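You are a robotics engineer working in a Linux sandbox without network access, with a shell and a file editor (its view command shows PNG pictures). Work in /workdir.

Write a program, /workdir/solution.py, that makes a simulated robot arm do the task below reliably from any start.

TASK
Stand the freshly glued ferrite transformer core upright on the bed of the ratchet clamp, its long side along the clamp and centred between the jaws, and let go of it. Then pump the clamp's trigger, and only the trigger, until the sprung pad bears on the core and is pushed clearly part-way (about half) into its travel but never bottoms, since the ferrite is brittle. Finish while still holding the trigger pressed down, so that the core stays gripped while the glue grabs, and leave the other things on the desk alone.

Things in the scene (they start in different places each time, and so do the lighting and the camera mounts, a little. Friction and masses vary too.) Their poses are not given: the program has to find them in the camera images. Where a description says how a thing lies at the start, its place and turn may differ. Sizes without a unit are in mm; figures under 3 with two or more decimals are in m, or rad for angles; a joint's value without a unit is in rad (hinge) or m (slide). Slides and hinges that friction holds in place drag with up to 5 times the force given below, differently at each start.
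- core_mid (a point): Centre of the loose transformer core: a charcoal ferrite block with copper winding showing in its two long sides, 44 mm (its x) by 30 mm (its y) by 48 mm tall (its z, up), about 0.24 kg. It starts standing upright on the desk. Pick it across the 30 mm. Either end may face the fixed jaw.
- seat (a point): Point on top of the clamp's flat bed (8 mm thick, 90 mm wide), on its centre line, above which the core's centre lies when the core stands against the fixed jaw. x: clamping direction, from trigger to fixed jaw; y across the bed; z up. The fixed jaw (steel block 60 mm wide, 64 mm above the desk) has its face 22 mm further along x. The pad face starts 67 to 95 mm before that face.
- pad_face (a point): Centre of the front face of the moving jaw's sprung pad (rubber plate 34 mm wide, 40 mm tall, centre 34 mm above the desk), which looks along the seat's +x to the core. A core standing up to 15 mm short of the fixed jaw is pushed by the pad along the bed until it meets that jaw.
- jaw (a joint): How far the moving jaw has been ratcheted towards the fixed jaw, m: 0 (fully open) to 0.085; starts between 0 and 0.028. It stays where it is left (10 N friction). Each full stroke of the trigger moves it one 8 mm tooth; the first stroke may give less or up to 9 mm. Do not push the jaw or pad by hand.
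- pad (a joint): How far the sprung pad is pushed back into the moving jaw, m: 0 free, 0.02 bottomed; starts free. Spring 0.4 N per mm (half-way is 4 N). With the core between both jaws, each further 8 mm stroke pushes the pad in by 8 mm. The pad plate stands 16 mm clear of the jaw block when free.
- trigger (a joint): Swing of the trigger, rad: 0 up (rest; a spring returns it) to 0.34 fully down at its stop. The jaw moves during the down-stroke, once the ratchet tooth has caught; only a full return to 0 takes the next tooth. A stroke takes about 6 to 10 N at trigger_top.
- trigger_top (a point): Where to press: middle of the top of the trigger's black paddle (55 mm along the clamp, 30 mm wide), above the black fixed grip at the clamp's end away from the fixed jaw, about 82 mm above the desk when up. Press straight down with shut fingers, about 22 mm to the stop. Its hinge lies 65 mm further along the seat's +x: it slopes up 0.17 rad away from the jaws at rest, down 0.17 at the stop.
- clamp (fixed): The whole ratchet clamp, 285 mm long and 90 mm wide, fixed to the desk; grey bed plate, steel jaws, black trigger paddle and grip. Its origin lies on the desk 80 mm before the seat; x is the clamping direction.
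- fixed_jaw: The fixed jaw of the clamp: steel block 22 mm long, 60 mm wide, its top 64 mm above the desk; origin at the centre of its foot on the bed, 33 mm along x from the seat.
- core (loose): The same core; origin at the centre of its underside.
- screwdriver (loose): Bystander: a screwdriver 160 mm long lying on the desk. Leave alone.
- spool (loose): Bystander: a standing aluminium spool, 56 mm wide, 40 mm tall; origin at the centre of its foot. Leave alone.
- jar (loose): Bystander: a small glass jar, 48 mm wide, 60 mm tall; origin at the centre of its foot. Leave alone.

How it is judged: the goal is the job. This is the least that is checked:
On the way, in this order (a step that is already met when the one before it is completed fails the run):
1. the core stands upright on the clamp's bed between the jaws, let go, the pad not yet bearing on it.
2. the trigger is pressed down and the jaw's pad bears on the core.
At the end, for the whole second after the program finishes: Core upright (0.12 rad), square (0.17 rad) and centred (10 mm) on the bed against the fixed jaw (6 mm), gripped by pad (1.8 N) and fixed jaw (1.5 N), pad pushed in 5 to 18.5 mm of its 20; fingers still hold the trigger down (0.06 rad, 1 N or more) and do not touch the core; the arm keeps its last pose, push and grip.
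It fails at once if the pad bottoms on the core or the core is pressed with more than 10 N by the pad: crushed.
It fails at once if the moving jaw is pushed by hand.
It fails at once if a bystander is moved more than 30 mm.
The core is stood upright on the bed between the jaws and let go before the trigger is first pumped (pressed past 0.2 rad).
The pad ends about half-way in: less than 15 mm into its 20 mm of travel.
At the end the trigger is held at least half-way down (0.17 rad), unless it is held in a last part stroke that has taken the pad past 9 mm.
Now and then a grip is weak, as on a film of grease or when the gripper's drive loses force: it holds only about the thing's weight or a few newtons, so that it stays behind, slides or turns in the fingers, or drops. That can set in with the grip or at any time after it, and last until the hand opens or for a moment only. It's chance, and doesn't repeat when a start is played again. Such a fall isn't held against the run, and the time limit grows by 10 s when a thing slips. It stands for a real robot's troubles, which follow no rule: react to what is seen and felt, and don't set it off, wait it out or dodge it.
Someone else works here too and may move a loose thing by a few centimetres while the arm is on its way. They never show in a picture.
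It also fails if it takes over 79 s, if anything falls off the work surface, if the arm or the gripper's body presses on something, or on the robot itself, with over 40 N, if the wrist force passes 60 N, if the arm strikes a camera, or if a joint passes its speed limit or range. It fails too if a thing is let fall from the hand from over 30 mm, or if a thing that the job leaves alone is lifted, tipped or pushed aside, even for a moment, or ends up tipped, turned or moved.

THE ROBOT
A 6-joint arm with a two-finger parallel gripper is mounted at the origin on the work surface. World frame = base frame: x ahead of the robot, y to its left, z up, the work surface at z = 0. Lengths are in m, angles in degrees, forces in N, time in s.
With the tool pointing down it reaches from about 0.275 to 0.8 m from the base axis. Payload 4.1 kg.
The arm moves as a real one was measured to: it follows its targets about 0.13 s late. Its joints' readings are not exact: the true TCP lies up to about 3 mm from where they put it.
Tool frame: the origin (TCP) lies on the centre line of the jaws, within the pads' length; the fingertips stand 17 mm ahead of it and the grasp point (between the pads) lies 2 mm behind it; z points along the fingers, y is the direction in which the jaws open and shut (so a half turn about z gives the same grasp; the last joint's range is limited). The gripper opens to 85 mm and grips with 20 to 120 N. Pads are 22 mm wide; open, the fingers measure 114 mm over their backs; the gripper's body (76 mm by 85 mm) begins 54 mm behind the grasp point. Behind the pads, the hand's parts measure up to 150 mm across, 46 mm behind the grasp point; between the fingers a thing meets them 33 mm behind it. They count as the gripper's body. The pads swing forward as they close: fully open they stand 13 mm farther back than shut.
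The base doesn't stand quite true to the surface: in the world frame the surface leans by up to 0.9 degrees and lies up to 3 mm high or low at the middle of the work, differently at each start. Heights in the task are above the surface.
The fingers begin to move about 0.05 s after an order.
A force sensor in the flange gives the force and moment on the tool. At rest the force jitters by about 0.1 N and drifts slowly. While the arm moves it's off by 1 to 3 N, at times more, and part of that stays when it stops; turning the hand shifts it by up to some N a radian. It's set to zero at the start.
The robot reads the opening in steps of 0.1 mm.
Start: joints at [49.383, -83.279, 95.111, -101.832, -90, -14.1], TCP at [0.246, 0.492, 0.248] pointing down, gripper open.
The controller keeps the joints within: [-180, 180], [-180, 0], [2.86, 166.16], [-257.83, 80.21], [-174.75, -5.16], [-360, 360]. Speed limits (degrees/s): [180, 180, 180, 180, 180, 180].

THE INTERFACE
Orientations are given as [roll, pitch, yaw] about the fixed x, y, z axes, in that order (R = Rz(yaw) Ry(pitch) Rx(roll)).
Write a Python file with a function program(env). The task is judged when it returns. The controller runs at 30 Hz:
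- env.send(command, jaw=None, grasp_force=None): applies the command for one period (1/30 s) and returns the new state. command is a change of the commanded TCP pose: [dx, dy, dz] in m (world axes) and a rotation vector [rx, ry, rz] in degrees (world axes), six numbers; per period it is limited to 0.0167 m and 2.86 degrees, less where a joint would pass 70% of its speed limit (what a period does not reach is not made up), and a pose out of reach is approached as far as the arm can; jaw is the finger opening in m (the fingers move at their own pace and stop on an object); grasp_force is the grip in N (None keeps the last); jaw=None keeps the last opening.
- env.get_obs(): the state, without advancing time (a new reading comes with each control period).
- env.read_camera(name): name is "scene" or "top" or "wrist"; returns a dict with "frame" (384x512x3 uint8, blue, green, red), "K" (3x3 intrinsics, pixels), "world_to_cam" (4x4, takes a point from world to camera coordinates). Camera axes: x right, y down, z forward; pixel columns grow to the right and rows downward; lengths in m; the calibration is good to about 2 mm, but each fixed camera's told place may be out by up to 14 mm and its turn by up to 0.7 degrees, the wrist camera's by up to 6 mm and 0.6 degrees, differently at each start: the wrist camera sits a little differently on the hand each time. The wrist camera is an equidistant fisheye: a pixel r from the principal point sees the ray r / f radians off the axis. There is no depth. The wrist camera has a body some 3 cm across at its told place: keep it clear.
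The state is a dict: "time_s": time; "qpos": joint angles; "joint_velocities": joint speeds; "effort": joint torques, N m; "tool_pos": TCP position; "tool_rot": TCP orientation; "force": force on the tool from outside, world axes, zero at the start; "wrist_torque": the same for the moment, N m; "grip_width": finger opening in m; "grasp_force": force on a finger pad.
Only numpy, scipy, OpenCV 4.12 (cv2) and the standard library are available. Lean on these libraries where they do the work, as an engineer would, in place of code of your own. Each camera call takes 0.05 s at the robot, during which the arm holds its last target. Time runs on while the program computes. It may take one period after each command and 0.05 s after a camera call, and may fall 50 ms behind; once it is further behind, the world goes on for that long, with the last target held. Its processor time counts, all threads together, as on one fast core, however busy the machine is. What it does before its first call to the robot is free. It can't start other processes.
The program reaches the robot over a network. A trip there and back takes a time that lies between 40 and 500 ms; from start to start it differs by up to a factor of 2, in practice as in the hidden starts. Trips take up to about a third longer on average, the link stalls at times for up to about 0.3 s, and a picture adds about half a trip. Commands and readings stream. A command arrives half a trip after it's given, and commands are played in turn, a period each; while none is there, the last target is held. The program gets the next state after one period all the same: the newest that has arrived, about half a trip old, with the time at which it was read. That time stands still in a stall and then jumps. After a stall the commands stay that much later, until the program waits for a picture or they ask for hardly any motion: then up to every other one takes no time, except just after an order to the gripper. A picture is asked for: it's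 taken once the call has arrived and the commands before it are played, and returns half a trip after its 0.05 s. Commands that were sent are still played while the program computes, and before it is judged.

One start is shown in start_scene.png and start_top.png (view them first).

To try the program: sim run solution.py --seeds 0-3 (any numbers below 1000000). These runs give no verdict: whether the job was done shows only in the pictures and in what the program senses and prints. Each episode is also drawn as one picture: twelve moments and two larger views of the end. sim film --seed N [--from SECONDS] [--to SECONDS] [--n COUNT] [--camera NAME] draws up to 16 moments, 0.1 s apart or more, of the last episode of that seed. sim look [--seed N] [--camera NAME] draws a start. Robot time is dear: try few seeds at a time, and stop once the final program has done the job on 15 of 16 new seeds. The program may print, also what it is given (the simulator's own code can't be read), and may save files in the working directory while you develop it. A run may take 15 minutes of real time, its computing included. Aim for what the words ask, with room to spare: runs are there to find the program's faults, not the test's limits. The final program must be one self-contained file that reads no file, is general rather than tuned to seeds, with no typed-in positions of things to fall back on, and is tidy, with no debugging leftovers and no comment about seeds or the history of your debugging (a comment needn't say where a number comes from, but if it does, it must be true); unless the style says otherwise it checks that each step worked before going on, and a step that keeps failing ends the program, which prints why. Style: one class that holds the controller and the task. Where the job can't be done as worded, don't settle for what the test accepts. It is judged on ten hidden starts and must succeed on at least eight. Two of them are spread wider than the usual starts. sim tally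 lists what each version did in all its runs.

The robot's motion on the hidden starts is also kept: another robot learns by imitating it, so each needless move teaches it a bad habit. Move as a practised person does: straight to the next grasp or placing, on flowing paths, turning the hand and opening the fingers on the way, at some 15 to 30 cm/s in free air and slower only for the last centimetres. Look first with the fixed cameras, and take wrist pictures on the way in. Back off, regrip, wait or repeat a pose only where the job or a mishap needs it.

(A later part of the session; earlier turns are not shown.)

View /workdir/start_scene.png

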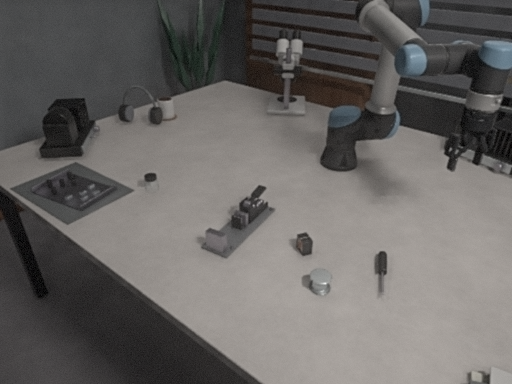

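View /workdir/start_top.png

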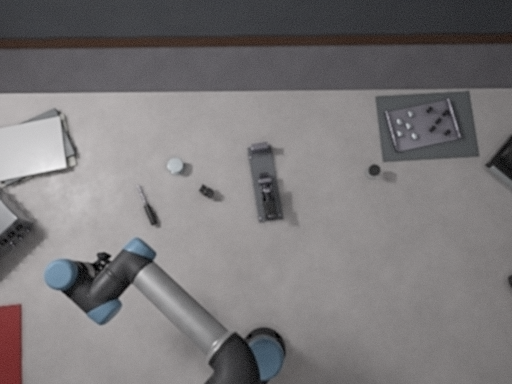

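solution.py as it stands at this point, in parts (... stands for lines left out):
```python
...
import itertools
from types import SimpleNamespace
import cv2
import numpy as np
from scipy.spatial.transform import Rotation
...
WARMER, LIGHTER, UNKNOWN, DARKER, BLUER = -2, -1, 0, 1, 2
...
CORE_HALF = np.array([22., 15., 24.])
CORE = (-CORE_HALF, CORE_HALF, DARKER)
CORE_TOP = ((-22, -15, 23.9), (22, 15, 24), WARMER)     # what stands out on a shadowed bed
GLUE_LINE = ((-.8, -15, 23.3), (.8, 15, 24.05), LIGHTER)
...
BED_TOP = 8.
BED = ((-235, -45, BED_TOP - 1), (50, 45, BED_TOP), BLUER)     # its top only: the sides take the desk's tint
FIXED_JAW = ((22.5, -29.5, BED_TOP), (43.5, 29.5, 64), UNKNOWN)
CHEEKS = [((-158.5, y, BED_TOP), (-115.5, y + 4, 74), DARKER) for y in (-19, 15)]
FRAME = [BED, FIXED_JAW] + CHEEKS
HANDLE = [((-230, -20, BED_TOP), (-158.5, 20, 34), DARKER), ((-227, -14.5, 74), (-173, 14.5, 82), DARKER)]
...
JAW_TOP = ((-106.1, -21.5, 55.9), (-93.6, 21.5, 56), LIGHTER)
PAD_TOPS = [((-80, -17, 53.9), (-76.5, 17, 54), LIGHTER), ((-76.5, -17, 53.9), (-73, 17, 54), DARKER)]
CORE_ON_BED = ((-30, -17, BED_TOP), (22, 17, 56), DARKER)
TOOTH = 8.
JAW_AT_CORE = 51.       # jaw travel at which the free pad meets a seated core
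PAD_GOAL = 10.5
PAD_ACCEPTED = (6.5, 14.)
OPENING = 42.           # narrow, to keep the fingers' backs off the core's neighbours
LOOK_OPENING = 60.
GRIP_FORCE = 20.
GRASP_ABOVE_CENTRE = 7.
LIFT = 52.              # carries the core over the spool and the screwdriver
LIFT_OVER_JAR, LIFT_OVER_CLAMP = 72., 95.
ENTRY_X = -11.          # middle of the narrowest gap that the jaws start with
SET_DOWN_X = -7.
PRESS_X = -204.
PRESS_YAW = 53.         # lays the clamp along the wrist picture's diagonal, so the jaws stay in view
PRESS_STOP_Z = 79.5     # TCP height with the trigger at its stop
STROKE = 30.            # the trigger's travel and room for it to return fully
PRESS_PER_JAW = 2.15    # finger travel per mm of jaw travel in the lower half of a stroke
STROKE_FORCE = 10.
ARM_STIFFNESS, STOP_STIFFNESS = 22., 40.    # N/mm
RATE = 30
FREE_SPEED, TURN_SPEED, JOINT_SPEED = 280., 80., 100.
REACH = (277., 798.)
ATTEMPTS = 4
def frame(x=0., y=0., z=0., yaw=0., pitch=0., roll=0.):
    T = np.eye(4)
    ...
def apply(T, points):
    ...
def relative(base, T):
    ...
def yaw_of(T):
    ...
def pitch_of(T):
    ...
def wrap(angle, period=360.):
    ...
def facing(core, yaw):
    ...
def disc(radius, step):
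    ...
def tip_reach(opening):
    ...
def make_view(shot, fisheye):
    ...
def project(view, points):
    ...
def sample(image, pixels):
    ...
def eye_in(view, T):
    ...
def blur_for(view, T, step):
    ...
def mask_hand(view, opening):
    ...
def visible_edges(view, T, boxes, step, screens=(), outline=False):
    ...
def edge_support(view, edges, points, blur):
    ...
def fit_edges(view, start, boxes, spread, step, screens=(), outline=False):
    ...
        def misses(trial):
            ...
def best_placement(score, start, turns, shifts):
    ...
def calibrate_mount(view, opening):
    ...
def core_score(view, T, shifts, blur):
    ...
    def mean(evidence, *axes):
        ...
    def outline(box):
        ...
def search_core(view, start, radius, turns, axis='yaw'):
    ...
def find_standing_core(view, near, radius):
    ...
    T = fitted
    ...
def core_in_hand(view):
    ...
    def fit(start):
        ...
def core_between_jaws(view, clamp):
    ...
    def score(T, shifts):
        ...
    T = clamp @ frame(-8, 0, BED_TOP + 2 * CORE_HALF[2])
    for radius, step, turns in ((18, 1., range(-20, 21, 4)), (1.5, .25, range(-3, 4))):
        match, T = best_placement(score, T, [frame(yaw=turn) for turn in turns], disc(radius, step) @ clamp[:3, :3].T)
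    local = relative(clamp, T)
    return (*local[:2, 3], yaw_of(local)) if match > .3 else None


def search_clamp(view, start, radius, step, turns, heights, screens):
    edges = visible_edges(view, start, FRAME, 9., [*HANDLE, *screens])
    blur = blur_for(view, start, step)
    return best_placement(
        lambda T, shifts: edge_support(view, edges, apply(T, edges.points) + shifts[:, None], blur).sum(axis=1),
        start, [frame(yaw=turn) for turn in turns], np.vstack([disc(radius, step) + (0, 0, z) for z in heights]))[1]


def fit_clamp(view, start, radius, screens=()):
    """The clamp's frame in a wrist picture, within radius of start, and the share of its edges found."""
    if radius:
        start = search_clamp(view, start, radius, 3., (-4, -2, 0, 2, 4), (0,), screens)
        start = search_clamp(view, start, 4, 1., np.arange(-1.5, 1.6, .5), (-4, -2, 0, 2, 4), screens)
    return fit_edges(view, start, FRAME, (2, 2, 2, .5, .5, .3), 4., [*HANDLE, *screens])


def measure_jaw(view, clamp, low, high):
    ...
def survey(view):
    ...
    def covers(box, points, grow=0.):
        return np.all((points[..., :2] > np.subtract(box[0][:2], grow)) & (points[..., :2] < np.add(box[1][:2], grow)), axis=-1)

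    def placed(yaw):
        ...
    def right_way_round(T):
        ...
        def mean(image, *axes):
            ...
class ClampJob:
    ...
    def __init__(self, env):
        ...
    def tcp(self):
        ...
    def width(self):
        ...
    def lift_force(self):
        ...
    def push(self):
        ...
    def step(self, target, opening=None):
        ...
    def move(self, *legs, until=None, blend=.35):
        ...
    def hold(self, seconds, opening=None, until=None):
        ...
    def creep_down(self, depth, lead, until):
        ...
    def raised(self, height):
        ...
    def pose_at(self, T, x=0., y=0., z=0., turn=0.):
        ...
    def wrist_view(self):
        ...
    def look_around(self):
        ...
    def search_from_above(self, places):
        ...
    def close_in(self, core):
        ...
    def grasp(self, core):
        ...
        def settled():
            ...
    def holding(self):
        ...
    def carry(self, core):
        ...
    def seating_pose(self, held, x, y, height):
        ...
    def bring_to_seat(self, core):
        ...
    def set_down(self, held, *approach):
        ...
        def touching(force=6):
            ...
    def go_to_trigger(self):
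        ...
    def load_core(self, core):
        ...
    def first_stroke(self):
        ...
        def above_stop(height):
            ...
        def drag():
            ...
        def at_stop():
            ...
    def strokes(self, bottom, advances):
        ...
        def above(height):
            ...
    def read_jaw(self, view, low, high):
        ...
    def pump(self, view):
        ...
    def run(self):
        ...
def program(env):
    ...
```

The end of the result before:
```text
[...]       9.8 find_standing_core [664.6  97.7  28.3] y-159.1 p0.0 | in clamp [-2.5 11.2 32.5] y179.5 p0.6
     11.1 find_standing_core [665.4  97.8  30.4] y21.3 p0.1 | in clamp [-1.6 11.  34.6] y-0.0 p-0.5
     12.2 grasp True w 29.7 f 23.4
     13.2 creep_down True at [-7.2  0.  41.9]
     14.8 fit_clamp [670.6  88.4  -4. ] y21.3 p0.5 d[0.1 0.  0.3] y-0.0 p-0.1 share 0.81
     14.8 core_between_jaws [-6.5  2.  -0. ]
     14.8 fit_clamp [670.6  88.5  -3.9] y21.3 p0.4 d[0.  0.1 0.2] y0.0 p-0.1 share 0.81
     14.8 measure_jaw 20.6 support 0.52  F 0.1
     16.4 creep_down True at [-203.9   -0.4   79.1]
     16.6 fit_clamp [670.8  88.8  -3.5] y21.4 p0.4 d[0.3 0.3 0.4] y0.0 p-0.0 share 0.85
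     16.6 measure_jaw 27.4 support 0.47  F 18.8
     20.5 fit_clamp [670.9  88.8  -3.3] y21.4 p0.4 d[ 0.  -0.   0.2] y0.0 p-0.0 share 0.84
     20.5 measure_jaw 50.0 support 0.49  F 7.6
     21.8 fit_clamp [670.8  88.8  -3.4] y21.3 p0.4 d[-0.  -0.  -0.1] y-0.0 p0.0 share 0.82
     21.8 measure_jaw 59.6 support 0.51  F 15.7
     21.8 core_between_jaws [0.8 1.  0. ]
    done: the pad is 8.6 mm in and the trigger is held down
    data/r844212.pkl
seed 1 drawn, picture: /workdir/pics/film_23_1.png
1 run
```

```bash
cd /workdir; cat solution.py; awk 'length>125' solution.py | wc -l
```

```text
"""Stand the ferrite core in the ratchet clamp and pump the trigger until the pad is about half-way in.

Things are found by fitting box models to the pictures. Lengths are in mm, angles in degrees and
forces in N; frames are 4x4 matrices, and a hand pose is the vector (x, y, z, yaw, pitch).
"""
import itertools
from types import SimpleNamespace

import cv2
import numpy as np
from scipy.spatial.transform import Rotation

cv2.setNumThreads(1)

# A box is (low corner, high corner, how its outline differs from what lies behind it).
WARMER, LIGHTER, UNKNOWN, DARKER, BLUER = -2, -1, 0, 1, 2

# The core, about its centre.
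CORE_HALF = np.array([22., 15., 24.])
CORE = (-CORE_HALF, CORE_HALF, DARKER)
CORE_TOP = ((-22, -15, 23.9), (22, 15, 24), WARMER)     # what stands out on a shadowed bed
GLUE_LINE = ((-.8, -15, 23.3), (.8, 15, 24.05), LIGHTER)

# The clamp, about the point on the desk under the seat.
BED_TOP = 8.
BED = ((-235, -45, BED_TOP - 1), (50, 45, BED_TOP), BLUER)     # its top only: the sides take the desk's tint
FIXED_JAW = ((22.5, -29.5, BED_TOP), (43.5, 29.5, 64), UNKNOWN)
CHEEKS = [((-158.5, y, BED_TOP), (-115.5, y + 4, 74), DARKER) for y in (-19, 15)]
FRAME = [BED, FIXED_JAW] + CHEEKS
HANDLE = [((-230, -20, BED_TOP), (-158.5, 20, 34), DARKER), ((-227, -14.5, 74), (-173, 14.5, 82), DARKER)]
# The tops of the moving jaw's block and of the pad's steel back and rubber face, with the jaw fully open.
JAW_TOP = ((-106.1, -21.5, 55.9), (-93.6, 21.5, 56), LIGHTER)
PAD_TOPS = [((-80, -17, 53.9), (-76.5, 17, 54), LIGHTER), ((-76.5, -17, 53.9), (-73, 17, 54), DARKER)]
CORE_ON_BED = ((-30, -17, BED_TOP), (22, 17, 56), DARKER)

TOOTH = 8.
JAW_AT_CORE = 51.       # jaw travel at which the free pad meets a seated core
PAD_GOAL = 10.5
PAD_ACCEPTED = (6.5, 14.)

OPENING = 42.           # narrow, to keep the fingers' backs off the core's neighbours
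LOOK_OPENING = 60.
GRIP_FORCE = 20.
GRASP_ABOVE_CENTRE = 7.
LIFT = 52.              # carries the core over the spool and the screwdriver
LIFT_OVER_JAR, LIFT_OVER_CLAMP = 72., 95.
ENTRY_X = -11.          # middle of the narrowest gap that the jaws start with
SET_DOWN_X = -7.

PRESS_X = -204.
PRESS_YAW = 53.         # lays the clamp along the wrist picture's diagonal, so the jaws stay in view
PRESS_STOP_Z = 79.5     # TCP height with the trigger at its stop
STROKE = 30.            # the trigger's travel and room for it to return fully
PRESS_PER_JAW = 2.15    # finger travel per mm of jaw travel in the lower half of a stroke
STROKE_FORCE = 10.
ARM_STIFFNESS, STOP_STIFFNESS = 22., 40.    # N/mm

RATE = 30
FREE_SPEED, TURN_SPEED, JOINT_SPEED = 280., 80., 100.
REACH = (277., 798.)
ATTEMPTS = 4


# ---------------------------------------------------------------- geometry

def frame(x=0., y=0., z=0., yaw=0., pitch=0., roll=0.):
    T = np.eye(4)
    T[:3, :3] = Rotation.from_euler('xyz', [roll, pitch, yaw], degrees=True).as_matrix()
    T[:3, 3] = x, y, z
    return T


def apply(T, points):
    return np.asarray(points, float) @ T[:3, :3].T + T[:3, 3]


def relative(base, T):
    return np.linalg.inv(base) @ T


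def yaw_of(T):
    return np.degrees(np.arctan2(T[1, 0], T[0, 0]))


def pitch_of(T):
    return -np.degrees(np.arcsin(T[2, 0]))


def wrap(angle, period=360.):
    return (angle + period / 2) % period - period / 2


def facing(core, yaw):
    """The core's frame, turned end for end if that brings its x nearer to yaw."""
    return core if abs(wrap(yaw_of(core) - yaw)) <= 90 else core @ frame(yaw=180)


def disc(radius, step):
    line = np.arange(-np.ceil(radius / step), np.ceil(radius / step) + 1) * step
    return np.array([(x, y, 0) for x in line for y in line if np.hypot(x, y) <= radius + step / 2])


def tip_reach(opening):
    """How far the fingertips stand ahead of the TCP: the pads swing on an arc."""
    return np.sqrt(57 ** 2 - (opening / 2 - 6) ** 2) - 39.7


# ---------------------------------------------------------------- pictures

def make_view(shot, fisheye):
    """A picture's camera model and the evidence maps that the searches use."""
    image = np.float32(shot['frame'])
    to_cam = np.array(shot['world_to_cam'], float)
    to_cam[:3, 3] *= 1000
    grey = cv2.cvtColor(image, cv2.COLOR_BGR2GRAY)
    blue, green, red = cv2.split(cv2.GaussianBlur(image, (0, 0), 1.2))
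    small = cv2.resize(grey, None, fx=1 / 8, fy=1 / 8, interpolation=cv2.INTER_AREA)
    desk = cv2.blur(cv2.morphologyEx(small, cv2.MORPH_CLOSE, np.ones((21, 21) if fisheye else (7, 7))), (5, 5))
    desk = cv2.resize(desk, grey.shape[::-1]) + 1
    light = cv2.blur(grey, (2, 2)) / desk
    brightness = cv2.GaussianBlur(np.log(grey + 25), (0, 0), .7)
    balance = np.median((red / (blue + 1))[::8, ::8][light[::8, ::8] > .8])
    warmth = 15 * (red - balance * (blue + 1)) / desk       # zero on the desk and in its shadows
    redness = (red - (blue + green) / 2) / (green + 20)
    ridge = cv2.morphologyEx(brightness, cv2.MORPH_TOPHAT, np.ones((7, 7)))
    cream = np.clip((warmth + .3) / .15, 0, 1) * np.clip(cv2.morphologyEx(warmth, cv2.MORPH_TOPHAT, np.ones((15, 15))) / .12, 0, 1)
    return SimpleNamespace(to_cam=to_cam, K=np.array(shot['K']), fisheye=fisheye, light=light,
                           cues=cv2.merge([brightness, warmth]), mask=np.ones_like(grey), slopes={},
                           dark=np.clip((.62 - light) / .2, -1, 1), copper=np.clip((redness - .1) / .15, 0, 1),
                           glue=np.clip((ridge - .1) / .15, 0, 1) * cream)


def project(view, points):
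    c = apply(view.to_cam, points)
    if view.fisheye:
        r = np.sqrt(c[..., 0] ** 2 + c[..., 1] ** 2) + 1e-9
        scale = np.arctan2(r, c[..., 2]) / r
    else:
        scale = 1 / c[..., 2]
    return c[..., :2] * (scale * view.K[0, 0])[..., None] + view.K[:2, 2]


def sample(image, pixels):
    """Bilinear image values at pixels of any shape; zero outside the picture."""
    rows = np.float32(pixels).reshape(-1, pixels.shape[-2], 2)
    return cv2.remap(image, rows, None, cv2.INTER_LINEAR).reshape(pixels.shape[:-1] + image.shape[2:])


def eye_in(view, T):
    return np.linalg.inv(view.to_cam @ T)[:3, 3]


def blur_for(view, T, step):
    """The blur, in pixels, that suits a search in steps of this many mm near T."""
    return max(round(.5 * step * view.K[0, 0] / np.linalg.norm(eye_in(view, T))), 1)


def mask_hand(view, opening):
    """Blank the part of a wrist picture that shows the hand."""
    tip, y = tip_reach(opening), opening / 2
    pad = [(11, y, tip), (11, y + 8, tip), (8, y + 15, tip - 6), (11, y, tip - 38), (11, y + 16, tip - 38)]
    links = [(15, y, tip - 43), (15, y + 10, tip - 38), (8, y + 32, tip - 42), (20, 6, -76), (14, 72, -66), (20, 70, -90)]
    palm = [(16, 0, -64), (16, 20, -64), (38, 44, -90), (38, 0, -110), (38, 44, -110)]
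    for part, side in itertools.product((pad, links, palm), (1, -1)):
        corners = np.vstack([np.multiply(part, (end, side, 1)) for end in (1, -1)])
        hull = cv2.convexHull(np.int32(np.round(project(view, apply(view.tool, corners)))))
        cv2.fillConvexPoly(view.mask, hull, 0)
    view.mask = cv2.erode(view.mask, np.ones((5, 5)))
    for evidence in (view.dark, view.copper, view.glue):
        evidence *= view.mask
    view.slopes.clear()


def visible_edges(view, T, boxes, step, screens=(), outline=False):
    """Points along the boxes' edges that no box or screen hides, with their outward normals in the picture."""
    eye = eye_in(view, T)
    rows = []
    for low, high, shade in boxes:
        bounds = np.array([low, high], float)
        shown = [eye < bounds[0], eye > bounds[1]]
        for axis, i, j in itertools.product(range(3), (0, 1), (0, 1)):
            a, b = (axis + 1) % 3, (axis + 2) % 3
            faces = int(shown[i][a]) + int(shown[j][b])
            if faces == 0 or (faces == 2 and (outline or shade in (WARMER, BLUER))):
                continue
            count = int((high[axis] - low[axis]) / step) + 1
            row = np.zeros((count, 10))     # point, tangent, outward direction, shade
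            row[:, axis] = low[axis] + (high[axis] - low[axis]) * (np.arange(count) + .5) / count
            row[:, a], row[:, b], row[:, 3 + axis] = bounds[i, a], bounds[j, b], 1
            row[:, 6 + a], row[:, 6 + b] = i - .5, j - .5
            row[:, 9] = shade if faces == 1 else UNKNOWN
            rows.append(row)
    rows = np.vstack(rows)
    for low, high, _ in [*boxes, *screens]:
        ray = eye - rows[:, :3] + 1e-9
        near, far = (np.add(low, .3) - rows[:, :3]) / ray, (np.subtract(high, .3) - rows[:, :3]) / ray
        enter, leave = np.minimum(near, far).max(axis=1), np.maximum(near, far).min(axis=1)
        rows = rows[(enter > leave) | (leave < 0)]
    points = rows[:, :3]
    pixels, along, outward = (project(view, apply(T, points + d)) for d in (0, rows[:, 3:6], rows[:, 6:9]))
    normals = (along - pixels)[:, ::-1] * (1, -1)
    normals /= np.linalg.norm(normals, axis=1, keepdims=True) + 1e-9
    normals[((outward - pixels) * normals).sum(axis=1) < 0] *= -1
    return SimpleNamespace(points=points, pixels=pixels, normals=np.float32(normals),
                           sign=np.float32(np.sign(rows[:, 9])), tinted=np.abs(rows[:, 9]) == BLUER)


def edge_support(view, edges, points, blur):
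    """How clearly the picture has the edges, the right way round, at these trial world points (up to 1)."""
    if blur not in view.slopes:
        cues = cv2.GaussianBlur(view.cues, (0, 0), blur)
        dx, dy = cv2.Sobel(cues, -1, 1, 0, scale=blur / 8), cv2.Sobel(cues, -1, 0, 1, scale=blur / 8)
        scale = cv2.merge([view.mask] * 2) / (cv2.magnitude(dx, dy) + .04)
        view.slopes[blur] = cv2.merge([dx * scale, dy * scale])
    slope = sample(view.slopes[blur], project(view, points))
    dx, dy = (np.where(edges.tinted, slope[..., k + 1], slope[..., k]) for k in (0, 2))
    across = dx * edges.normals[:, 0] + dy * edges.normals[:, 1]
    return across * np.where(edges.sign == 0, across, np.abs(across) * edges.sign)


def fit_edges(view, start, boxes, spread, step, screens=(), outline=False):
    """Refine a model's frame by the edges next to it; spread is the doubt in x, y, z, yaw, pitch and roll.

    Returns the frame and the share of its visible edge points that were found where it puts them.
    """
    spread = np.array(spread, float)
    change = np.zeros(6)    # in units of spread
    for reach in (4, 3, 2.5):
        edges = visible_edges(view, start @ frame(*change * spread), boxes, step, screens, outline)
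        offsets = np.arange(-reach - 1, reach + 1.1, .5)
        across = edges.pixels[:, None] + offsets[:, None] * edges.normals[:, None]
        along = edges.normals[:, None, ::-1] * (1, -1)
        profile = sum(sample(view.cues, across + k * along) for k in (-1.5, 0, 1.5)) / 3
        profile = np.where(edges.tinted[:, None], profile[..., 1], profile[..., 0])
        slope, offsets = (profile[:, 4:] - profile[:, :-4]) / 2, offsets[2:-2]
        slope = np.where(edges.sign[:, None] == 0, np.abs(slope), slope * edges.sign[:, None])
        slope *= (slope >= np.roll(slope, 1, 1)) & (slope >= np.roll(slope, -1, 1)) & (np.abs(offsets) < reach)
        best = np.argmax(slope * np.exp(-(offsets / reach) ** 2), axis=1)
        seen = sample(view.mask, across).min(axis=1) > .5
        weight = np.clip((slope[np.arange(len(best)), best] - .015) / .05, 0, 1) * seen
        if np.count_nonzero(weight) < 8:
            return start, 0.

        def misses(trial):
            pixels = project(view, apply(start @ frame(*trial * spread), edges.points))
            return ((pixels - edges.pixels) * edges.normals).sum(axis=1) - offsets[best]

        now = misses(change)
        jacobian = np.column_stack([(misses(change + d) - now) / .01 for d in np.eye(6) * .01])
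        wanted = jacobian @ change - now
        for _ in range(8):      # Cauchy weights on the edges, a plain Gaussian prior on the frame
            trust = weight / ((reach / 3) ** 2 + (jacobian @ change - wanted) ** 2) * step / 12
            change = np.linalg.solve(jacobian.T * trust @ jacobian + np.eye(6), jacobian.T * trust @ wanted)
    found = (np.abs(misses(change)) < 1.5) & (weight > .2)
    return start @ frame(*change * spread), found.sum() / seen.sum()


def best_placement(score, start, turns, shifts):
    """The (score, frame) that is best among start turned in its own axes and shifted in the world's."""
    best = (-np.inf, start)
    for turn in turns:
        T = start @ turn
        scores = score(T, shifts)
        T[:3, 3] += shifts[scores.argmax()]
        if scores.max() > best[0]:
            best = scores.max(), T
    return best


def calibrate_mount(view, opening):
    """The correction to the wrist camera's told pose that puts the finger pads where they are seen."""
    tip, y = tip_reach(opening) - .4, opening / 2
    pads = [((-11, side, tip - 37), (8.8, side + 7.5, tip), DARKER) for side in (y, -y - 7.5)]
    screens = [((-21, -90, -90), (21, 90, tip - 30), UNKNOWN)]
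    screens += [((-12, side, tip - 40), (12, side + 40, tip - 2), UNKNOWN) for side in (y + 3, -y - 43)]
    edges = visible_edges(view, view.tool, pads, 2., screens, outline=True)
    _, start = best_placement(
        lambda T, shifts: edge_support(view, edges, apply(T, edges.points) + shifts[:, None], 2).mean(axis=1),
        view.tool, [np.eye(4)], np.vstack([disc(9, .8) + (0, 0, z) for z in (-4, -2, 0, 2, 4)]))
    tool, share = fit_edges(view, start, pads, (3, 3, 3, .3, .1, .1), 1., screens, outline=True)
    return view.to_cam @ tool @ np.linalg.inv(view.to_cam @ view.tool), share


def core_score(view, T, shifts, blur):
    """How well the core at T, moved by each shift, explains the picture: outline, shade, copper and glue line."""
    def mean(evidence, *axes):
        points = apply(T, list(itertools.product(*axes)))
        return sample(evidence, project(view, points + shifts[:, None])).mean(axis=1)

    def outline(box):
        edges = visible_edges(view, T, [box], 14., outline=True)
        return edge_support(view, edges, apply(T, edges.points) + shifts[:, None], blur).mean(axis=1)

    score = np.maximum(outline(CORE), outline(CORE_TOP)) + .2 * mean(view.dark, (-17, 17), (-11, 11), (-19, 19))
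    eye = eye_in(view, T)
    shown = (np.abs(eye) - CORE_HALF) > .2 * np.linalg.norm(eye)
    if shown[1]:
        score += .3 * mean(view.copper, (-6, 6), [14 * np.sign(eye[1])], (-7, 0, 7))
    if shown[2]:
        glue = cv2.dilate(view.glue, np.ones((2 * blur + 1,) * 2, np.uint8))
        score += .7 * mean(glue, [0], (-13.5, -9, -3, 3, 9, 13.5), [24]) - .5 * mean(view.copper, (-8, 8), (-6, 6), [24])
    return score


def search_core(view, start, radius, turns, axis='yaw'):
    """Best (score, frame) for the core turned about one of its axes and moved in the plane across it."""
    plane = start[:3, :3].T[[0, 1, 2] if axis == 'yaw' else [0, 2, 1]]
    fine = (4.5, 1.5, (-6, -3, 0, 3, 6))
    for reach, step, angles in ((radius, 4.5, turns), fine, fine):
< truncated lines 310-489 >
... leg begins]), rounding the corners.

        Brakes and returns False as soon as until() holds.
        """
        knots, times, orders = [self.target], [0.], []
        for goal, speed, *opening in legs:
            orders += [(times[-1], value) for value in opening]
            change = goal - knots[-1]
            swing = np.degrees(np.arctan2(goal[1], goal[0]) - np.arctan2(knots[-1][1], knots[-1][0]))
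            times.append(times[-1] + max(np.linalg.norm(change[:3]) / speed, np.linalg.norm(change[3:]) / TURN_SPEED,
                                         abs(change[3] - swing) / JOINT_SPEED, 1e-3))
            knots.append(goal)
        window = np.hanning(int(blend * RATE) + 2)[1:-1]
        clock = np.arange(2 - len(window), np.ceil(times[-1] * RATE) + len(window)) / RATE
        path = np.column_stack([np.convolve(np.interp(clock, times, axis), window / window.sum(), 'valid')
                                for axis in np.transpose(knots)])
        for count, target in enumerate(path):
            velocity = target - self.target
            self.step(target, orders.pop(0)[1] if orders and count / RATE >= orders[0][0] else None)
            if until and until():
                for share in (.6, .3, .1):
                    self.step(self.target + share * velocity)
                return False
        return True

    def hold(self, seconds, opening=None, until=None):
        for count in range(round(seconds * RATE)):
            self.step(self.target, None if count else opening)
            if until and until():
                break

    def creep_down(self, depth, lead, until):
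        """Feel downwards until until() holds. The target never leads the last reading by more than lead,
        which bounds the contact force however late the readings are."""
        floor, deadline = self.target[2] - depth, self.state['time_s'] + 8
        while not until():
            if self.target[2] <= floor or self.state['time_s'] > deadline:
                return False
            self.step(self.raised(np.clip(self.tcp[2] - lead - self.target[2], -7 / RATE, 0)))
        return True

    def raised(self, height):
        return self.target + (0, 0, height, 0, 0)

    def pose_at(self, T, x=0., y=0., z=0., turn=0.):
        """The hand pose, pointing down, at a point of frame T and turned from its x."""
        return np.r_[apply(T, (x, y, z)), self.target[3] + wrap(yaw_of(T) + turn - self.target[3]), 0.]

    def wrist_view(self):
        """A wrist picture with the hand masked; the first one also calibrates the camera's mount."""
        view = make_view(self.env.read_camera('wrist'), fisheye=True)
        self.state = self.env.get_obs()
        if self.mount is None:
            view.tool = frame(*self.target, 180)
            self.tool_to_cam = view.to_cam @ view.tool
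            self.mount, share = calibrate_mount(view, self.width)
            if share < .6:
                raise RuntimeError('the wrist camera does not show the finger pads')
        view.tool = relative(view.to_cam, self.tool_to_cam)
        view.to_cam = self.mount @ view.to_cam
        mask_hand(view, self.width)
        return view

    # ------------------------------------------------------------ finding the core

    def look_around(self):
        """Find the clamp and, roughly, the core."""
        top = make_view(self.env.read_camera('top'), fisheye=False)
        wrist = self.wrist_view()
        self.clamp, match, self.things = survey(top)
        if match < .55 or not self.things:
            raise RuntimeError('the top camera does not show the clamp and the core')
        for thing in self.things:
            core = find_standing_core(wrist, thing.frame, 45)
            if core is not None:
                # The top camera's error is much the same at the clamp as at the core.
                error = min((core[:2, 3] - other.frame[:2, 3] for other in self.things), key=np.linalg.norm)
                if np.linalg.norm(error) < 40:
                    self.clamp = frame(*error) @ self.clamp
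                return core
        return self.things[0].frame

    def search_from_above(self, places):
        """Look down on each (x, y) in turn for the core."""
        for place in places:
            spot = frame(*place, 0, self.target[3])
            self.move((self.raised(max(110 - self.target[2], 0)), 200), (self.pose_at(spot, -40, 0, 165), FREE_SPEED, 85))
            core = find_standing_core(self.wrist_view(), spot @ frame(z=CORE_HALF[2] + BED_TOP / 2), 110)
            if core is not None:
                return core
        raise RuntimeError('the core is not to be seen standing upright')

    def close_in(self, core):
        """Come in just over the core and return its exact frame, following it if it has been moved."""
        for _ in range(ATTEMPTS):
            core = facing(core, self.target[3] + wrap(yaw_of(self.clamp) - self.target[3]) / 2)
            self.move((self.pose_at(core, -15, 0, 68), FREE_SPEED, LOOK_OPENING))
            seen = find_standing_core(self.wrist_view(), core, 60)
            if seen is None:
                core = self.search_from_above([core[:2, 3]] + [thing.frame[:2, 3] for thing in self.things])
                continue
            seen = facing(seen, yaw_of(core))
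            moved, core = np.linalg.norm(seen[:2, 3] - core[:2, 3]), seen
            if moved < 45:
                return core
        raise RuntimeError('the core does not stay in view')

    # ------------------------------------------------------------ moving the core

    def grasp(self, core):
        """Take the core across its 30 mm; False, with the hand clear again, if the fingers don't get it."""
        self.free_force, widths = self.lift_force, []

        def settled():
            widths.append((self.state['time_s'], self.width))
            recent = [width for time, width in widths if time > widths[-1][0] - .09]
            return self.width < OPENING - 4 and len({*widths[-len(recent):]}) > 1 and np.ptp(recent) < .4

        if self.move((self.pose_at(core, z=52), 180, OPENING), (self.pose_at(core, z=GRASP_ABOVE_CENTRE), 110),
                     until=lambda: self.push > 12):
            self.hold(2.5, opening=0, until=settled)
            if self.holding():
                return True
            self.hold(.3, opening=LOOK_OPENING)
        self.move((self.pose_at(core, z=68), 150))
        return False

    def holding(self):
        if abs(self.width - 2 * CORE_HALF[1]) < 4:
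            self.last_held_at = self.tcp[:2]
            return True
        return False

    def carry(self, core):
        """Bring the core up beside the gap between the jaws; False if it is lost on the way."""
        side = relative(self.clamp, core)[1, 3]
        beside = self.pose_at(self.clamp, ENTRY_X, 95 if side > 0 else -75)
        way = np.linspace(core[:2, 3], beside[:2], 20)
        jar_in_way = any(thing.length < 48 and np.linalg.norm(way - thing.frame[:2, 3], axis=1).min() < 65
                         and np.linalg.norm(thing.frame[:2, 3] - core[:2, 3]) > 50 for thing in self.things)
        lifted = self.raised(LIFT_OVER_CLAMP if abs(side) < 60 else LIFT_OVER_JAR if jar_in_way else LIFT)
        beside[2] = lifted[2]
        return self.move((lifted, 160), (beside, 250), until=lambda: not self.holding())

    def seating_pose(self, held, x, y, height):
        """The hand pose that holds the core over the bed; a tilt too great for the hand is left to rock out."""
        tilt = pitch_of(held) - np.clip(pitch_of(held), -15, 15)
        z = BED_TOP + CORE_HALF @ np.abs(frame(pitch=tilt)[2, :3]) + height
        hand = self.clamp @ frame(x, y, z, pitch=tilt) @ np.linalg.inv(held)
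        return self.pose_at(hand) + (0, 0, 0, 0, pitch_of(hand))

    def bring_to_seat(self, core):
        """Take the grasped core in between the jaws from the side and stand it there; False if it is lost."""
        held = frame(z=-GRASP_ABOVE_CENTRE)
        x, y = relative(self.clamp, core)[:2, 3]
        if -60 < x < 22 and abs(y) < 45:    # already on the bed
            return self.set_down(held, (self.raised(10), 60), (self.seating_pose(held, ENTRY_X, 0, 10), 80))
        if not self.carry(core):
            return False
        view = self.wrist_view()
        if not self.holding():
            return False
        self.free_force = self.lift_force
        self.clamp, share = fit_clamp(view, self.clamp, 45)
        if share < .5:
            raise RuntimeError("the wrist camera does not find the clamp's bed")
        seen = core_in_hand(view)
        held = held if seen is None else seen
        edge = self.seating_pose(held, ENTRY_X, np.copysign(50, y), LIFT - BED_TOP)
        edge[2] = max(edge[2], self.target[2])
        return self.set_down(held, (edge, 200), (self.seating_pose(held, ENTRY_X, 0, 18), 160))

    def set_down(self, held, *approach):
        """Follow the approach, lower the core until the bed is felt and let go; False if it is lost first."""
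        def touching(force=6):
            return self.push > force or not self.holding()

        low = self.seating_pose(held, SET_DOWN_X, 0, 2)
        if not self.move(*approach, (low, 70), until=lambda: touching(10)) and self.holding():
            self.hold(.4)       # a jolt that passes was not the bed
            if not touching():
                self.move((low, 40), until=touching)
        self.creep_down(9, 1.4, touching)
        if not self.holding():
            return False
        self.step(self.raised(np.clip(self.tcp[2] - self.target[2], 0, 3)), OPENING)
        self.hold(.2)
        return True

    def go_to_trigger(self):
        """Leave the core, shut the fingers over the trigger and return the view from there."""
        self.move((self.raised(45), 200), (self.pose_at(self.clamp, -80, 0, 118, PRESS_YAW * .4), FREE_SPEED),
                  (self.pose_at(self.clamp, PRESS_X, 0, PRESS_STOP_Z + STROKE + 3, PRESS_YAW), FREE_SPEED, 0))
        view = self.wrist_view()
        self.clamp, share = fit_clamp(view, self.clamp, 9, [CORE_ON_BED])
        if share < .5:
            raise RuntimeError("the wrist camera does not find the clamp's trigger")
        return view

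    def load_core(self, core):
        """Get the core standing between the jaws, and return the view from over the trigger that shows it."""
        for _ in range(ATTEMPTS):
            core = self.close_in(core)
            if not self.grasp(core):
                print('the grasp missed')
            elif not self.bring_to_seat(core):
                print('the core slipped out of the fingers')
                core = self.search_from_above([self.last_held_at, core[:2, 3]])
            else:
                view = self.go_to_trigger()
                stands = core_between_jaws(view, self.clamp)
                if stands and stands[0] > -14 and abs(stands[1]) < 7 and abs(stands[2]) < 9:
                    return view
                print('the core does not stand right on the bed')
                core = self.search_from_above(np.linspace(self.clamp[:2, 3], core[:2, 3], 3))
        raise RuntimeError('the core could not be stood between the jaws')

    # ------------------------------------------------------------ pumping

    def first_stroke(self):
        """Press the trigger until its stop is felt, and return the pose that holds it lightly there."""
        self.free_force, trace = self.lift_force, []

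        def above_stop(height):
            return self.pose_at(self.clamp, PRESS_X, 0, PRESS_STOP_Z + height, PRESS_YAW)

        def drag():
            return max([STROKE_FORCE] + [force for z, force in trace if z > self.tcp[2] + .6])

        def at_stop():
            trace.append((self.tcp[2], self.push))
            return trace[-1][1] > drag() + 6

        if self.move((above_stop(STROKE - 4), 70), (above_stop(6), 70), (above_stop(1.8), 25), until=at_stop, blend=.25):
            if not self.creep_down(8, 1.1 + drag() / ARM_STIFFNESS, at_stop):
                raise RuntimeError("the trigger's stop cannot be felt")
        (z, force), wanted = trace[-1], drag() + 4
        self.step(self.raised(z - wanted / ARM_STIFFNESS + (force - wanted) / STOP_STIFFNESS - self.target[2]))
        return self.target

    def strokes(self, bottom, advances):
        """Let the trigger up and press it again for each advance of the jaw, of a tooth at most."""
        def above(height):
            return bottom + (0, 0, height, 0, 0)

        for advance in advances:
            short = (TOOTH - advance) * PRESS_PER_JAW
            self.move((above(STROKE), 90), (above(STROKE + 1), 10), (above(short + 2.5), 80), (above(short), 20), blend=.22)
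            self.hold(.1)

    def read_jaw(self, view, low, high):
        self.clamp, share = fit_clamp(view, self.clamp, 0, [CORE_ON_BED])
        jaw, support = measure_jaw(view, self.clamp, low, high)
        if share < .45 or support < .2:
            raise RuntimeError('the moving jaw is not to be seen where it should be')
        return jaw

    def pump(self, view):
        """Pump until the pad is about half-way in, and return how far in it is.

        The jaw is looked at after the first stroke, whose advance is unknown, and around the last one.
        """
        jaw, bottom, misses = self.read_jaw(view, -3, 32), None, 0
        while jaw - JAW_AT_CORE < PAD_ACCEPTED[0]:
            if bottom is None:
                bottom, least, most = self.first_stroke(), -2, TOOTH + 1
            else:
                count = int(np.ceil((JAW_AT_CORE + PAD_ACCEPTED[0] - jaw) / TOOTH)) - 1
                advances = [TOOTH] * count or [np.clip(JAW_AT_CORE + PAD_GOAL - jaw, .6 * TOOTH, TOOTH)]
                self.strokes(bottom, advances)
                least, most = sum(advances) - 3, sum(advances)
            view = self.wrist_view()
            before, jaw = jaw, self.read_jaw(view, jaw - 2, jaw + most + 3)
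            if jaw - before < least and jaw - JAW_AT_CORE < PAD_ACCEPTED[0]:
                print('the ratchet missed a tooth')
                bottom, misses = None, misses + 1
                if misses == ATTEMPTS:
                    raise RuntimeError('the trigger does not move the jaw')
                self.move((self.raised(STROKE + 3), 70))
                self.hold(.6)
        stands = core_between_jaws(view, self.clamp)
        if not stands or abs(stands[0]) > 4 or abs(stands[1]) > 9 or abs(stands[2]) > 9:
            raise RuntimeError('the core is not seen to stand square against the fixed jaw')
        pad = jaw - JAW_AT_CORE
        if pad > PAD_ACCEPTED[1]:
            raise RuntimeError(f'the pad went {pad:.1f} mm in')
        return pad

    def run(self):
        try:
            pad = self.pump(self.load_core(self.look_around()))
            print(f'done: the pad is {pad:.1f} mm in and the trigger is held down')
        except RuntimeError as reason:
            print(f'stopped: {reason}')


def program(env):
    ClampJob(env).run()
2
```

```bash
cd /workdir; python3 - <<'E'
s=open('solution.py').read()
def rep(a,b):
    global s
    assert s.count(a)==1,(s.count(a),a); s=s.replace(a,b)
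rep("""            trace.append((self.tcp[2], self.push))
            return trace[-1][1] > drag() + 6
""","""            trace.append((self.tcp[2], self.push))
            low_enough = self.tcp[2] < above_stop(5)[2]     # higher up, a rise in force is the tooth catching
            return self.push > (drag() + 6 if low_enough else 35)
""")
rep("self.free_force, widths = self.lift_force, []","self.free_force, widths = self.lift_force, {}")
rep("""            widths.append((self.state['time_s'], self.width))
            recent = [width for time, width in widths if time > widths[-1][0] - .09]
            return self.width < OPENING - 4 and len({*widths[-len(recent):]}) > 1 and np.ptp(recent) < .4
""","""            now = self.state['time_s']
            widths[now] = self.width
            recent = [width for time, width in widths.items() if time > now - .09]
            return self.width < OPENING - 4 and len(recent) > 1 and np.ptp(recent) < .4
""")
rep("""    cream = np.clip((warmth + .3) / .15, 0, 1) * np.clip(cv2.morphologyEx(warmth, cv2.MORPH_TOPHAT, np.ones((15, 15))) / .12, 0, 1)
""","""    warm_ridge = cv2.morphologyEx(warmth, cv2.MORPH_TOPHAT, np.ones((15, 15)))
    cream = np.clip((warmth + .3) / .15, 0, 1) * np.clip(warm_ridge / .12, 0, 1)
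""")
rep("""        return np.all((points[..., :2] > np.subtract(box[0][:2], grow)) & (points[..., :2] < np.add(box[1][:2], grow)), axis=-1)
""","""        low, high = np.subtract(box[0][:2], grow), np.add(box[1][:2], grow)
        return np.all((points[..., :2] > low) & (points[..., :2] < high), axis=-1)
""")
rep('''    def read_jaw(self, view, low, high):
''','''    def read_jaw(self, view, low, high):
        """The jaw's travel, expected between low and high."""
''')
rep('''    def holding(self):
''','''    def holding(self):
        """Whether the core is between the fingers; notes where it last was."""
''')
rep('''heights, screens):
''','''heights, screens):
    """Best frame for the clamp's fixed parts on a grid around start."""
''')
rep("and the share of its edges found.\"\"\"","and the share of its edges found.\n\n    A radius of 0 only refines start.\n    \"\"\"")
rep("STROKE_FORCE = 10.\n","STROKE_FORCE = 10.      # the most that a stroke should take short of the stop\n")
open('solution.py','w').write(s)
E
sed -n 305,480p solution.py; md5sum solution.py; sim run solution.py --seeds 100-107
```

```text

def search_core(view, start, radius, turns, axis='yaw'):
    """Best (score, frame) for the core turned about one of its axes and moved in the plane across it."""
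    plane = start[:3, :3].T[[0, 1, 2] if axis == 'yaw' else [0, 2, 1]]
    fine = (4.5, 1.5, (-6, -3, 0, 3, 6))
    for reach, step, angles in ((radius, 4.5, turns), fine, fine):
        blur = blur_for(view, start, step)
        score, start = best_placement(lambda T, shifts: core_score(view, T, shifts, blur), start,
                                      [frame(**{axis: angle}) for angle in angles], disc(reach, step) @ plane)
    return score, start


def find_standing_core(view, near, radius):
    """The frame of the core if it is seen standing within radius of the frame near, else None."""
    score, T = search_core(view, near, radius, range(0, 180, 15))
    if score < .8:
        return None
    for box, needed in ((CORE, .7), (CORE_TOP, .45)):
        fitted, share = fit_edges(view, T, [box, GLUE_LINE], (3, 3, 3, 4, .5, .5), 3.)
        if share > needed:
            break
    else:
        return None
    T = fitted
    if np.linalg.norm(eye_in(view, T)) > 330:   # too far off for the glue line to show
        return T
    xs, ys = np.arange(-4, 4.1, .5), np.arange(-12, 12.1, 2)
    glue = sample(view.glue, project(view, apply(T, np.dstack(np.broadcast_arrays(xs, ys[:, None], 24.)))))
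    shown = glue.max(axis=1) > .4
    if shown.mean() < .6:
        return None
    slant, offset = np.polyfit(ys[shown], glue[shown] @ xs / glue[shown].sum(axis=1), 1)
    return T @ frame(offset, yaw=-np.degrees(slant))


def core_in_hand(view):
    """The held core's frame in the hand's upright frame, allowing for its having slid or turned; else None."""
    def fit(start):
        return fit_edges(view, start, [CORE, GLUE_LINE], (3, .5, 3, .5, 3, .5), 3.)

    hand = view.tool @ frame(roll=180)
    core, share = fit(hand @ frame(z=-GRASP_ABOVE_CENTRE))
    if share < .88:
        starts = [hand @ frame(z=-GRASP_ABOVE_CENTRE - slide, pitch=pitch)
                  for slide in (0, 9, 18, 27) for pitch in (-24, -8, 8, 24)]
        fits = [fit(search_core(view, start, 5, (-4, 4), axis='pitch')[1]) for start in starts]
        core, share = max([(core, share)] + fits, key=lambda result: result[1])
    held = relative(hand, core)
    return held if share > .8 and abs(held[0, 3]) < 16 else None


def core_between_jaws(view, clamp):
    """(x, y, yaw) in the clamp's frame of a core standing near the seat, told by its glue line; else None."""
    glue = cv2.GaussianBlur(view.glue, (0, 0), 1)
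    ys = np.r_[-19, -17.5, np.arange(-14, 14.1, 2), 17.5, 19]
    line, on = np.column_stack([0 * ys, ys, 0 * ys]), np.abs(ys) < CORE_HALF[1]

    def score(T, shifts):
        found = sample(glue, project(view, apply(T, line) + shifts[:, None]))
        return found[:, on].mean(axis=1) - .25 * found[:, ~on].mean(axis=1)

    T = clamp @ frame(-8, 0, BED_TOP + 2 * CORE_HALF[2])
    for radius, step, turns in ((18, 1., range(-20, 21, 4)), (1.5, .25, range(-3, 4))):
        match, T = best_placement(score, T, [frame(yaw=turn) for turn in turns], disc(radius, step) @ clamp[:3, :3].T)
    local = relative(clamp, T)
    return (*local[:2, 3], yaw_of(local)) if match > .3 else None


def search_clamp(view, start, radius, step, turns, heights, screens):
    """Best frame for the clamp's fixed parts on a grid around start."""
    edges = visible_edges(view, start, FRAME, 9., [*HANDLE, *screens])
    blur = blur_for(view, start, step)
    return best_placement(
        lambda T, shifts: edge_support(view, edges, apply(T, edges.points) + shifts[:, None], blur).sum(axis=1),
        start, [frame(yaw=turn) for turn in turns], np.vstack([disc(radius, step) + (0, 0, z) for z in heights]))[1]


def fit_clamp(view, start, radius, screens=()):
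    """The clamp's frame in a wrist picture, within radius of start, and the share of its edges found.

    A radius of 0 only refines start.
    """
    if radius:
        start = search_clamp(view, start, radius, 3., (-4, -2, 0, 2, 4), (0,), screens)
        start = search_clamp(view, start, 4, 1., np.arange(-1.5, 1.6, .5), (-4, -2, 0, 2, 4), screens)
    return fit_edges(view, start, FRAME, (2, 2, 2, .5, .5, .3), 4., [*HANDLE, *screens])


def measure_jaw(view, clamp, low, high):
    """The jaw's travel between low and high, and how clearly its edges show there (up to 1)."""
    middle, jaws = (low + high) / 2, np.arange(low, high, .2)
    pad_is_free = high < JAW_AT_CORE - 10
    edges = visible_edges(view, clamp @ frame(middle), [JAW_TOP] + PAD_TOPS * int(pad_is_free), 2., outline=True)
    support = edge_support(view, edges, apply(clamp, edges.points + jaws[:, None, None] * (1, 0, 0)), 1).mean(axis=1)
    return jaws[support.argmax()], support.max()


def survey(view):
    """From the top picture: the clamp's frame, how well it matches, and the small dark things within reach."""
    cell, margin = 5., 34
    xs, ys = np.arange(50, 1000, cell), np.arange(-700, 700, cell)
    plane = np.dstack(np.broadcast_arrays(xs[:, None], ys, 20.))
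    light = np.clip(sample(view.light, project(view, plane)), .25, 1)
    u, v = np.mgrid[-margin:margin + 1, -margin:margin + 1] * cell
    middle = np.add(BED[0], BED[1]) / 2 * (1, 1, 0)

    def covers(box, points, grow=0.):
        low, high = np.subtract(box[0][:2], grow), np.add(box[1][:2], grow)
        return np.all((points[..., :2] > low) & (points[..., :2] < high), axis=-1)

    def placed(yaw):
        local = apply(frame(*middle, -yaw), np.dstack([u, v, 0 * u]))
        template = np.float32(1 - .4 * covers(BED, local) - .3 * covers(((-235, -22), (-90, 22)), local))
        _, score, _, (j, i) = cv2.minMaxLoc(cv2.matchTemplate(light, template, cv2.TM_CCOEFF_NORMED))
        return score, yaw, xs[i + margin], ys[j + margin]

    def right_way_round(T):
        """The paddle is warmer than the bed beside it, and the fixed jaw's top is lighter than the paddle."""
        def mean(image, *axes):
            return sample(image, project(view, apply(T, list(itertools.product(*axes))))).mean()

        warmth, along = view.cues[..., 1].copy(), range(-220, -175, 5)
        return (mean(warmth, along, (-5, 5), [80]) - mean(warmth, along, (-30, 30), [BED_TOP])
                + mean(view.light, (29, 33, 37), (-15, 0, 15), [64]) - mean(view.light, along, (-5, 5), [80]))

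    _, yaw, _, _ = max(map(placed, range(0, 360, 8)))
    match, yaw, x, y = max(map(placed, range(yaw - 5, yaw + 6)))
    clamp = max((frame(x, y, 0, yaw + turn) @ frame(*-middle) for turn in (0, 180)), key=right_way_round)

    reach = np.hypot(plane[..., 0], plane[..., 1])
    free = ~covers(BED, apply(np.linalg.inv(clamp), plane), 12) & (reach > 250) & (reach < 850)
    count, labels = cv2.connectedComponents(np.uint8((light < .6) & free))
    things = []
    for cells in (plane[labels == label][:, :2] for label in range(1, count)):
        if 500 < len(cells) * cell ** 2 < 7000:
            length = 3.5 * np.sqrt(np.linalg.eigvalsh(np.cov(cells.T))[-1])
            score, T = search_core(view, frame(*cells.mean(axis=0), CORE_HALF[2]), length / 2, range(0, 180, 30))
            things.append(SimpleNamespace(frame=T, length=length, score=score))
    return clamp, match, sorted(things, key=lambda thing: -thing.score)


# ---------------------------------------------------------------- the robot

class ClampJob:
    """The arm's controller and the task. A step that cannot be made to work raises RuntimeError."""

    def __init__(self, env):
        self.env = env
        self.state = env.get_obs()
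        roll, pitch, yaw = self.state['tool_rot']
        self.target = np.r_[self.tcp, yaw, 0.]
        self.target_rotation = frame(yaw=yaw, pitch=pitch, roll=roll)[:3, :3]
        self.tool_to_cam = None     # as told
        self.mount = None           # correction to it
        self.clamp = None
        self.things = []
        self.last_held_at = None
        self.free_force = 0.        # what lift_force last read with the hand touching nothing

    # ------------------------------------------------------------ controller

    @property
    def tcp(self):
        return np.array(self.state['tool_pos']) * 1000

    @property
    def width(self):
        return self.state['grip_width'] * 1000

    @property
    def lift_force(self):
        return self.state['force'][2]

    @property
    def push(self):
        """How hard the hand presses down."""
ee3e244fbc1a94eaeb75c449dae16540  solution.py
seed 100: ran (16.77 s, 0.51 s of it while the program computed)
  peaks (forces smoothed over 0.04 s; joint_speed as a share of its limit): {'wrist_N': 29.44, 'joint_speed': 0.39}
  printed:
    done: the pad is 8.6 mm in and the trigger is held down
seed 101: ran (19.62 s, 0.33 s of it while the program computed)
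  peaks (forces smoothed over 0.04 s; joint_speed as a share of its limit): {'wrist_N': 30.95, 'joint_speed': 0.51}
  printed:
    done: the pad is 8.4 mm in and the trigger is held down
seed 102: ran (17.66 s, 0.28 s of it while the program computed)
  peaks (forces smoothed over 0.04 s; joint_speed as a share of its limit): {'wrist_N': 30.72, 'joint_speed': 0.41}; upsets: ['core was moved 26 mm at 1.5 s']
  printed:
    done: the pad is 8.8 mm in and the trigger is held down
seed 103: ran (20.02 s, 0.28 s of it while the program computed)
  peaks (forces smoothed over 0.04 s; joint_speed as a share of its limit): {'wrist_N': 26.2, 'joint_speed': 0.55}; upsets: ['core was moved 18 mm at 1.9 s']
  printed:
    done: the pad is 8.8 mm in and the trigger is held down
seed 104: ran (19.78 s, 0.23 s of it while the program computed)
  peaks (forces smoothed over 0.04 s; joint_speed as a share of its limit): {'wrist_N': 30.41, 'joint_speed': 0.38}
  printed:
    done: the pad is 8.8 mm in and the trigger is held down
seed 105: ran (17.18 s, 0.31 s of it while the program computed)
  peaks (forces smoothed over 0.04 s; joint_speed as a share of its limit): {'wrist_N': 32.06, 'joint_speed': 0.43}; upsets: ['core was moved 29 mm at 1.7 s']
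  printed:
    done: the pad is 8.8 mm in and the trigger is held down
seed 106: ran (23.31 s, 0.3 s of it while the program computed)
  peaks (forces smoothed over 0.04 s; joint_speed as a share of its limit): {'wrist_N': 27.81, 'joint_speed': 0.52}
  printed:
    done: the pad is 9.4 mm in and the trigger is held down
seed 107: ran (20.63 s, 0.3 s of it while the program computed)
  peaks (forces smoothed over 0.04 s; joint_speed as a share of its limit): {'wrist_N': 25.81, 'joint_speed': 0.56}
  printed:
    done: the pad is 8.6 mm in and the trigger is held down
seed 100 drawn, picture: /workdir/pics/film_31_100.png
seed 101 drawn, picture: /workdir/pics/film_31_101.png
seed 102 drawn, picture: /workdir/pics/film_31_102.png
seed 103 drawn, picture: /workdir/pics/film_31_103.png
seed 104 drawn, picture: /workdir/pics/film_31_104.png
seed 105 drawn, picture: /workdir/pics/film_31_105.png
seed 106 drawn, picture: /workdir/pics/film_31_106.png
seed 107 drawn, picture: /workdir/pics/film_31_107.png
8 run
```

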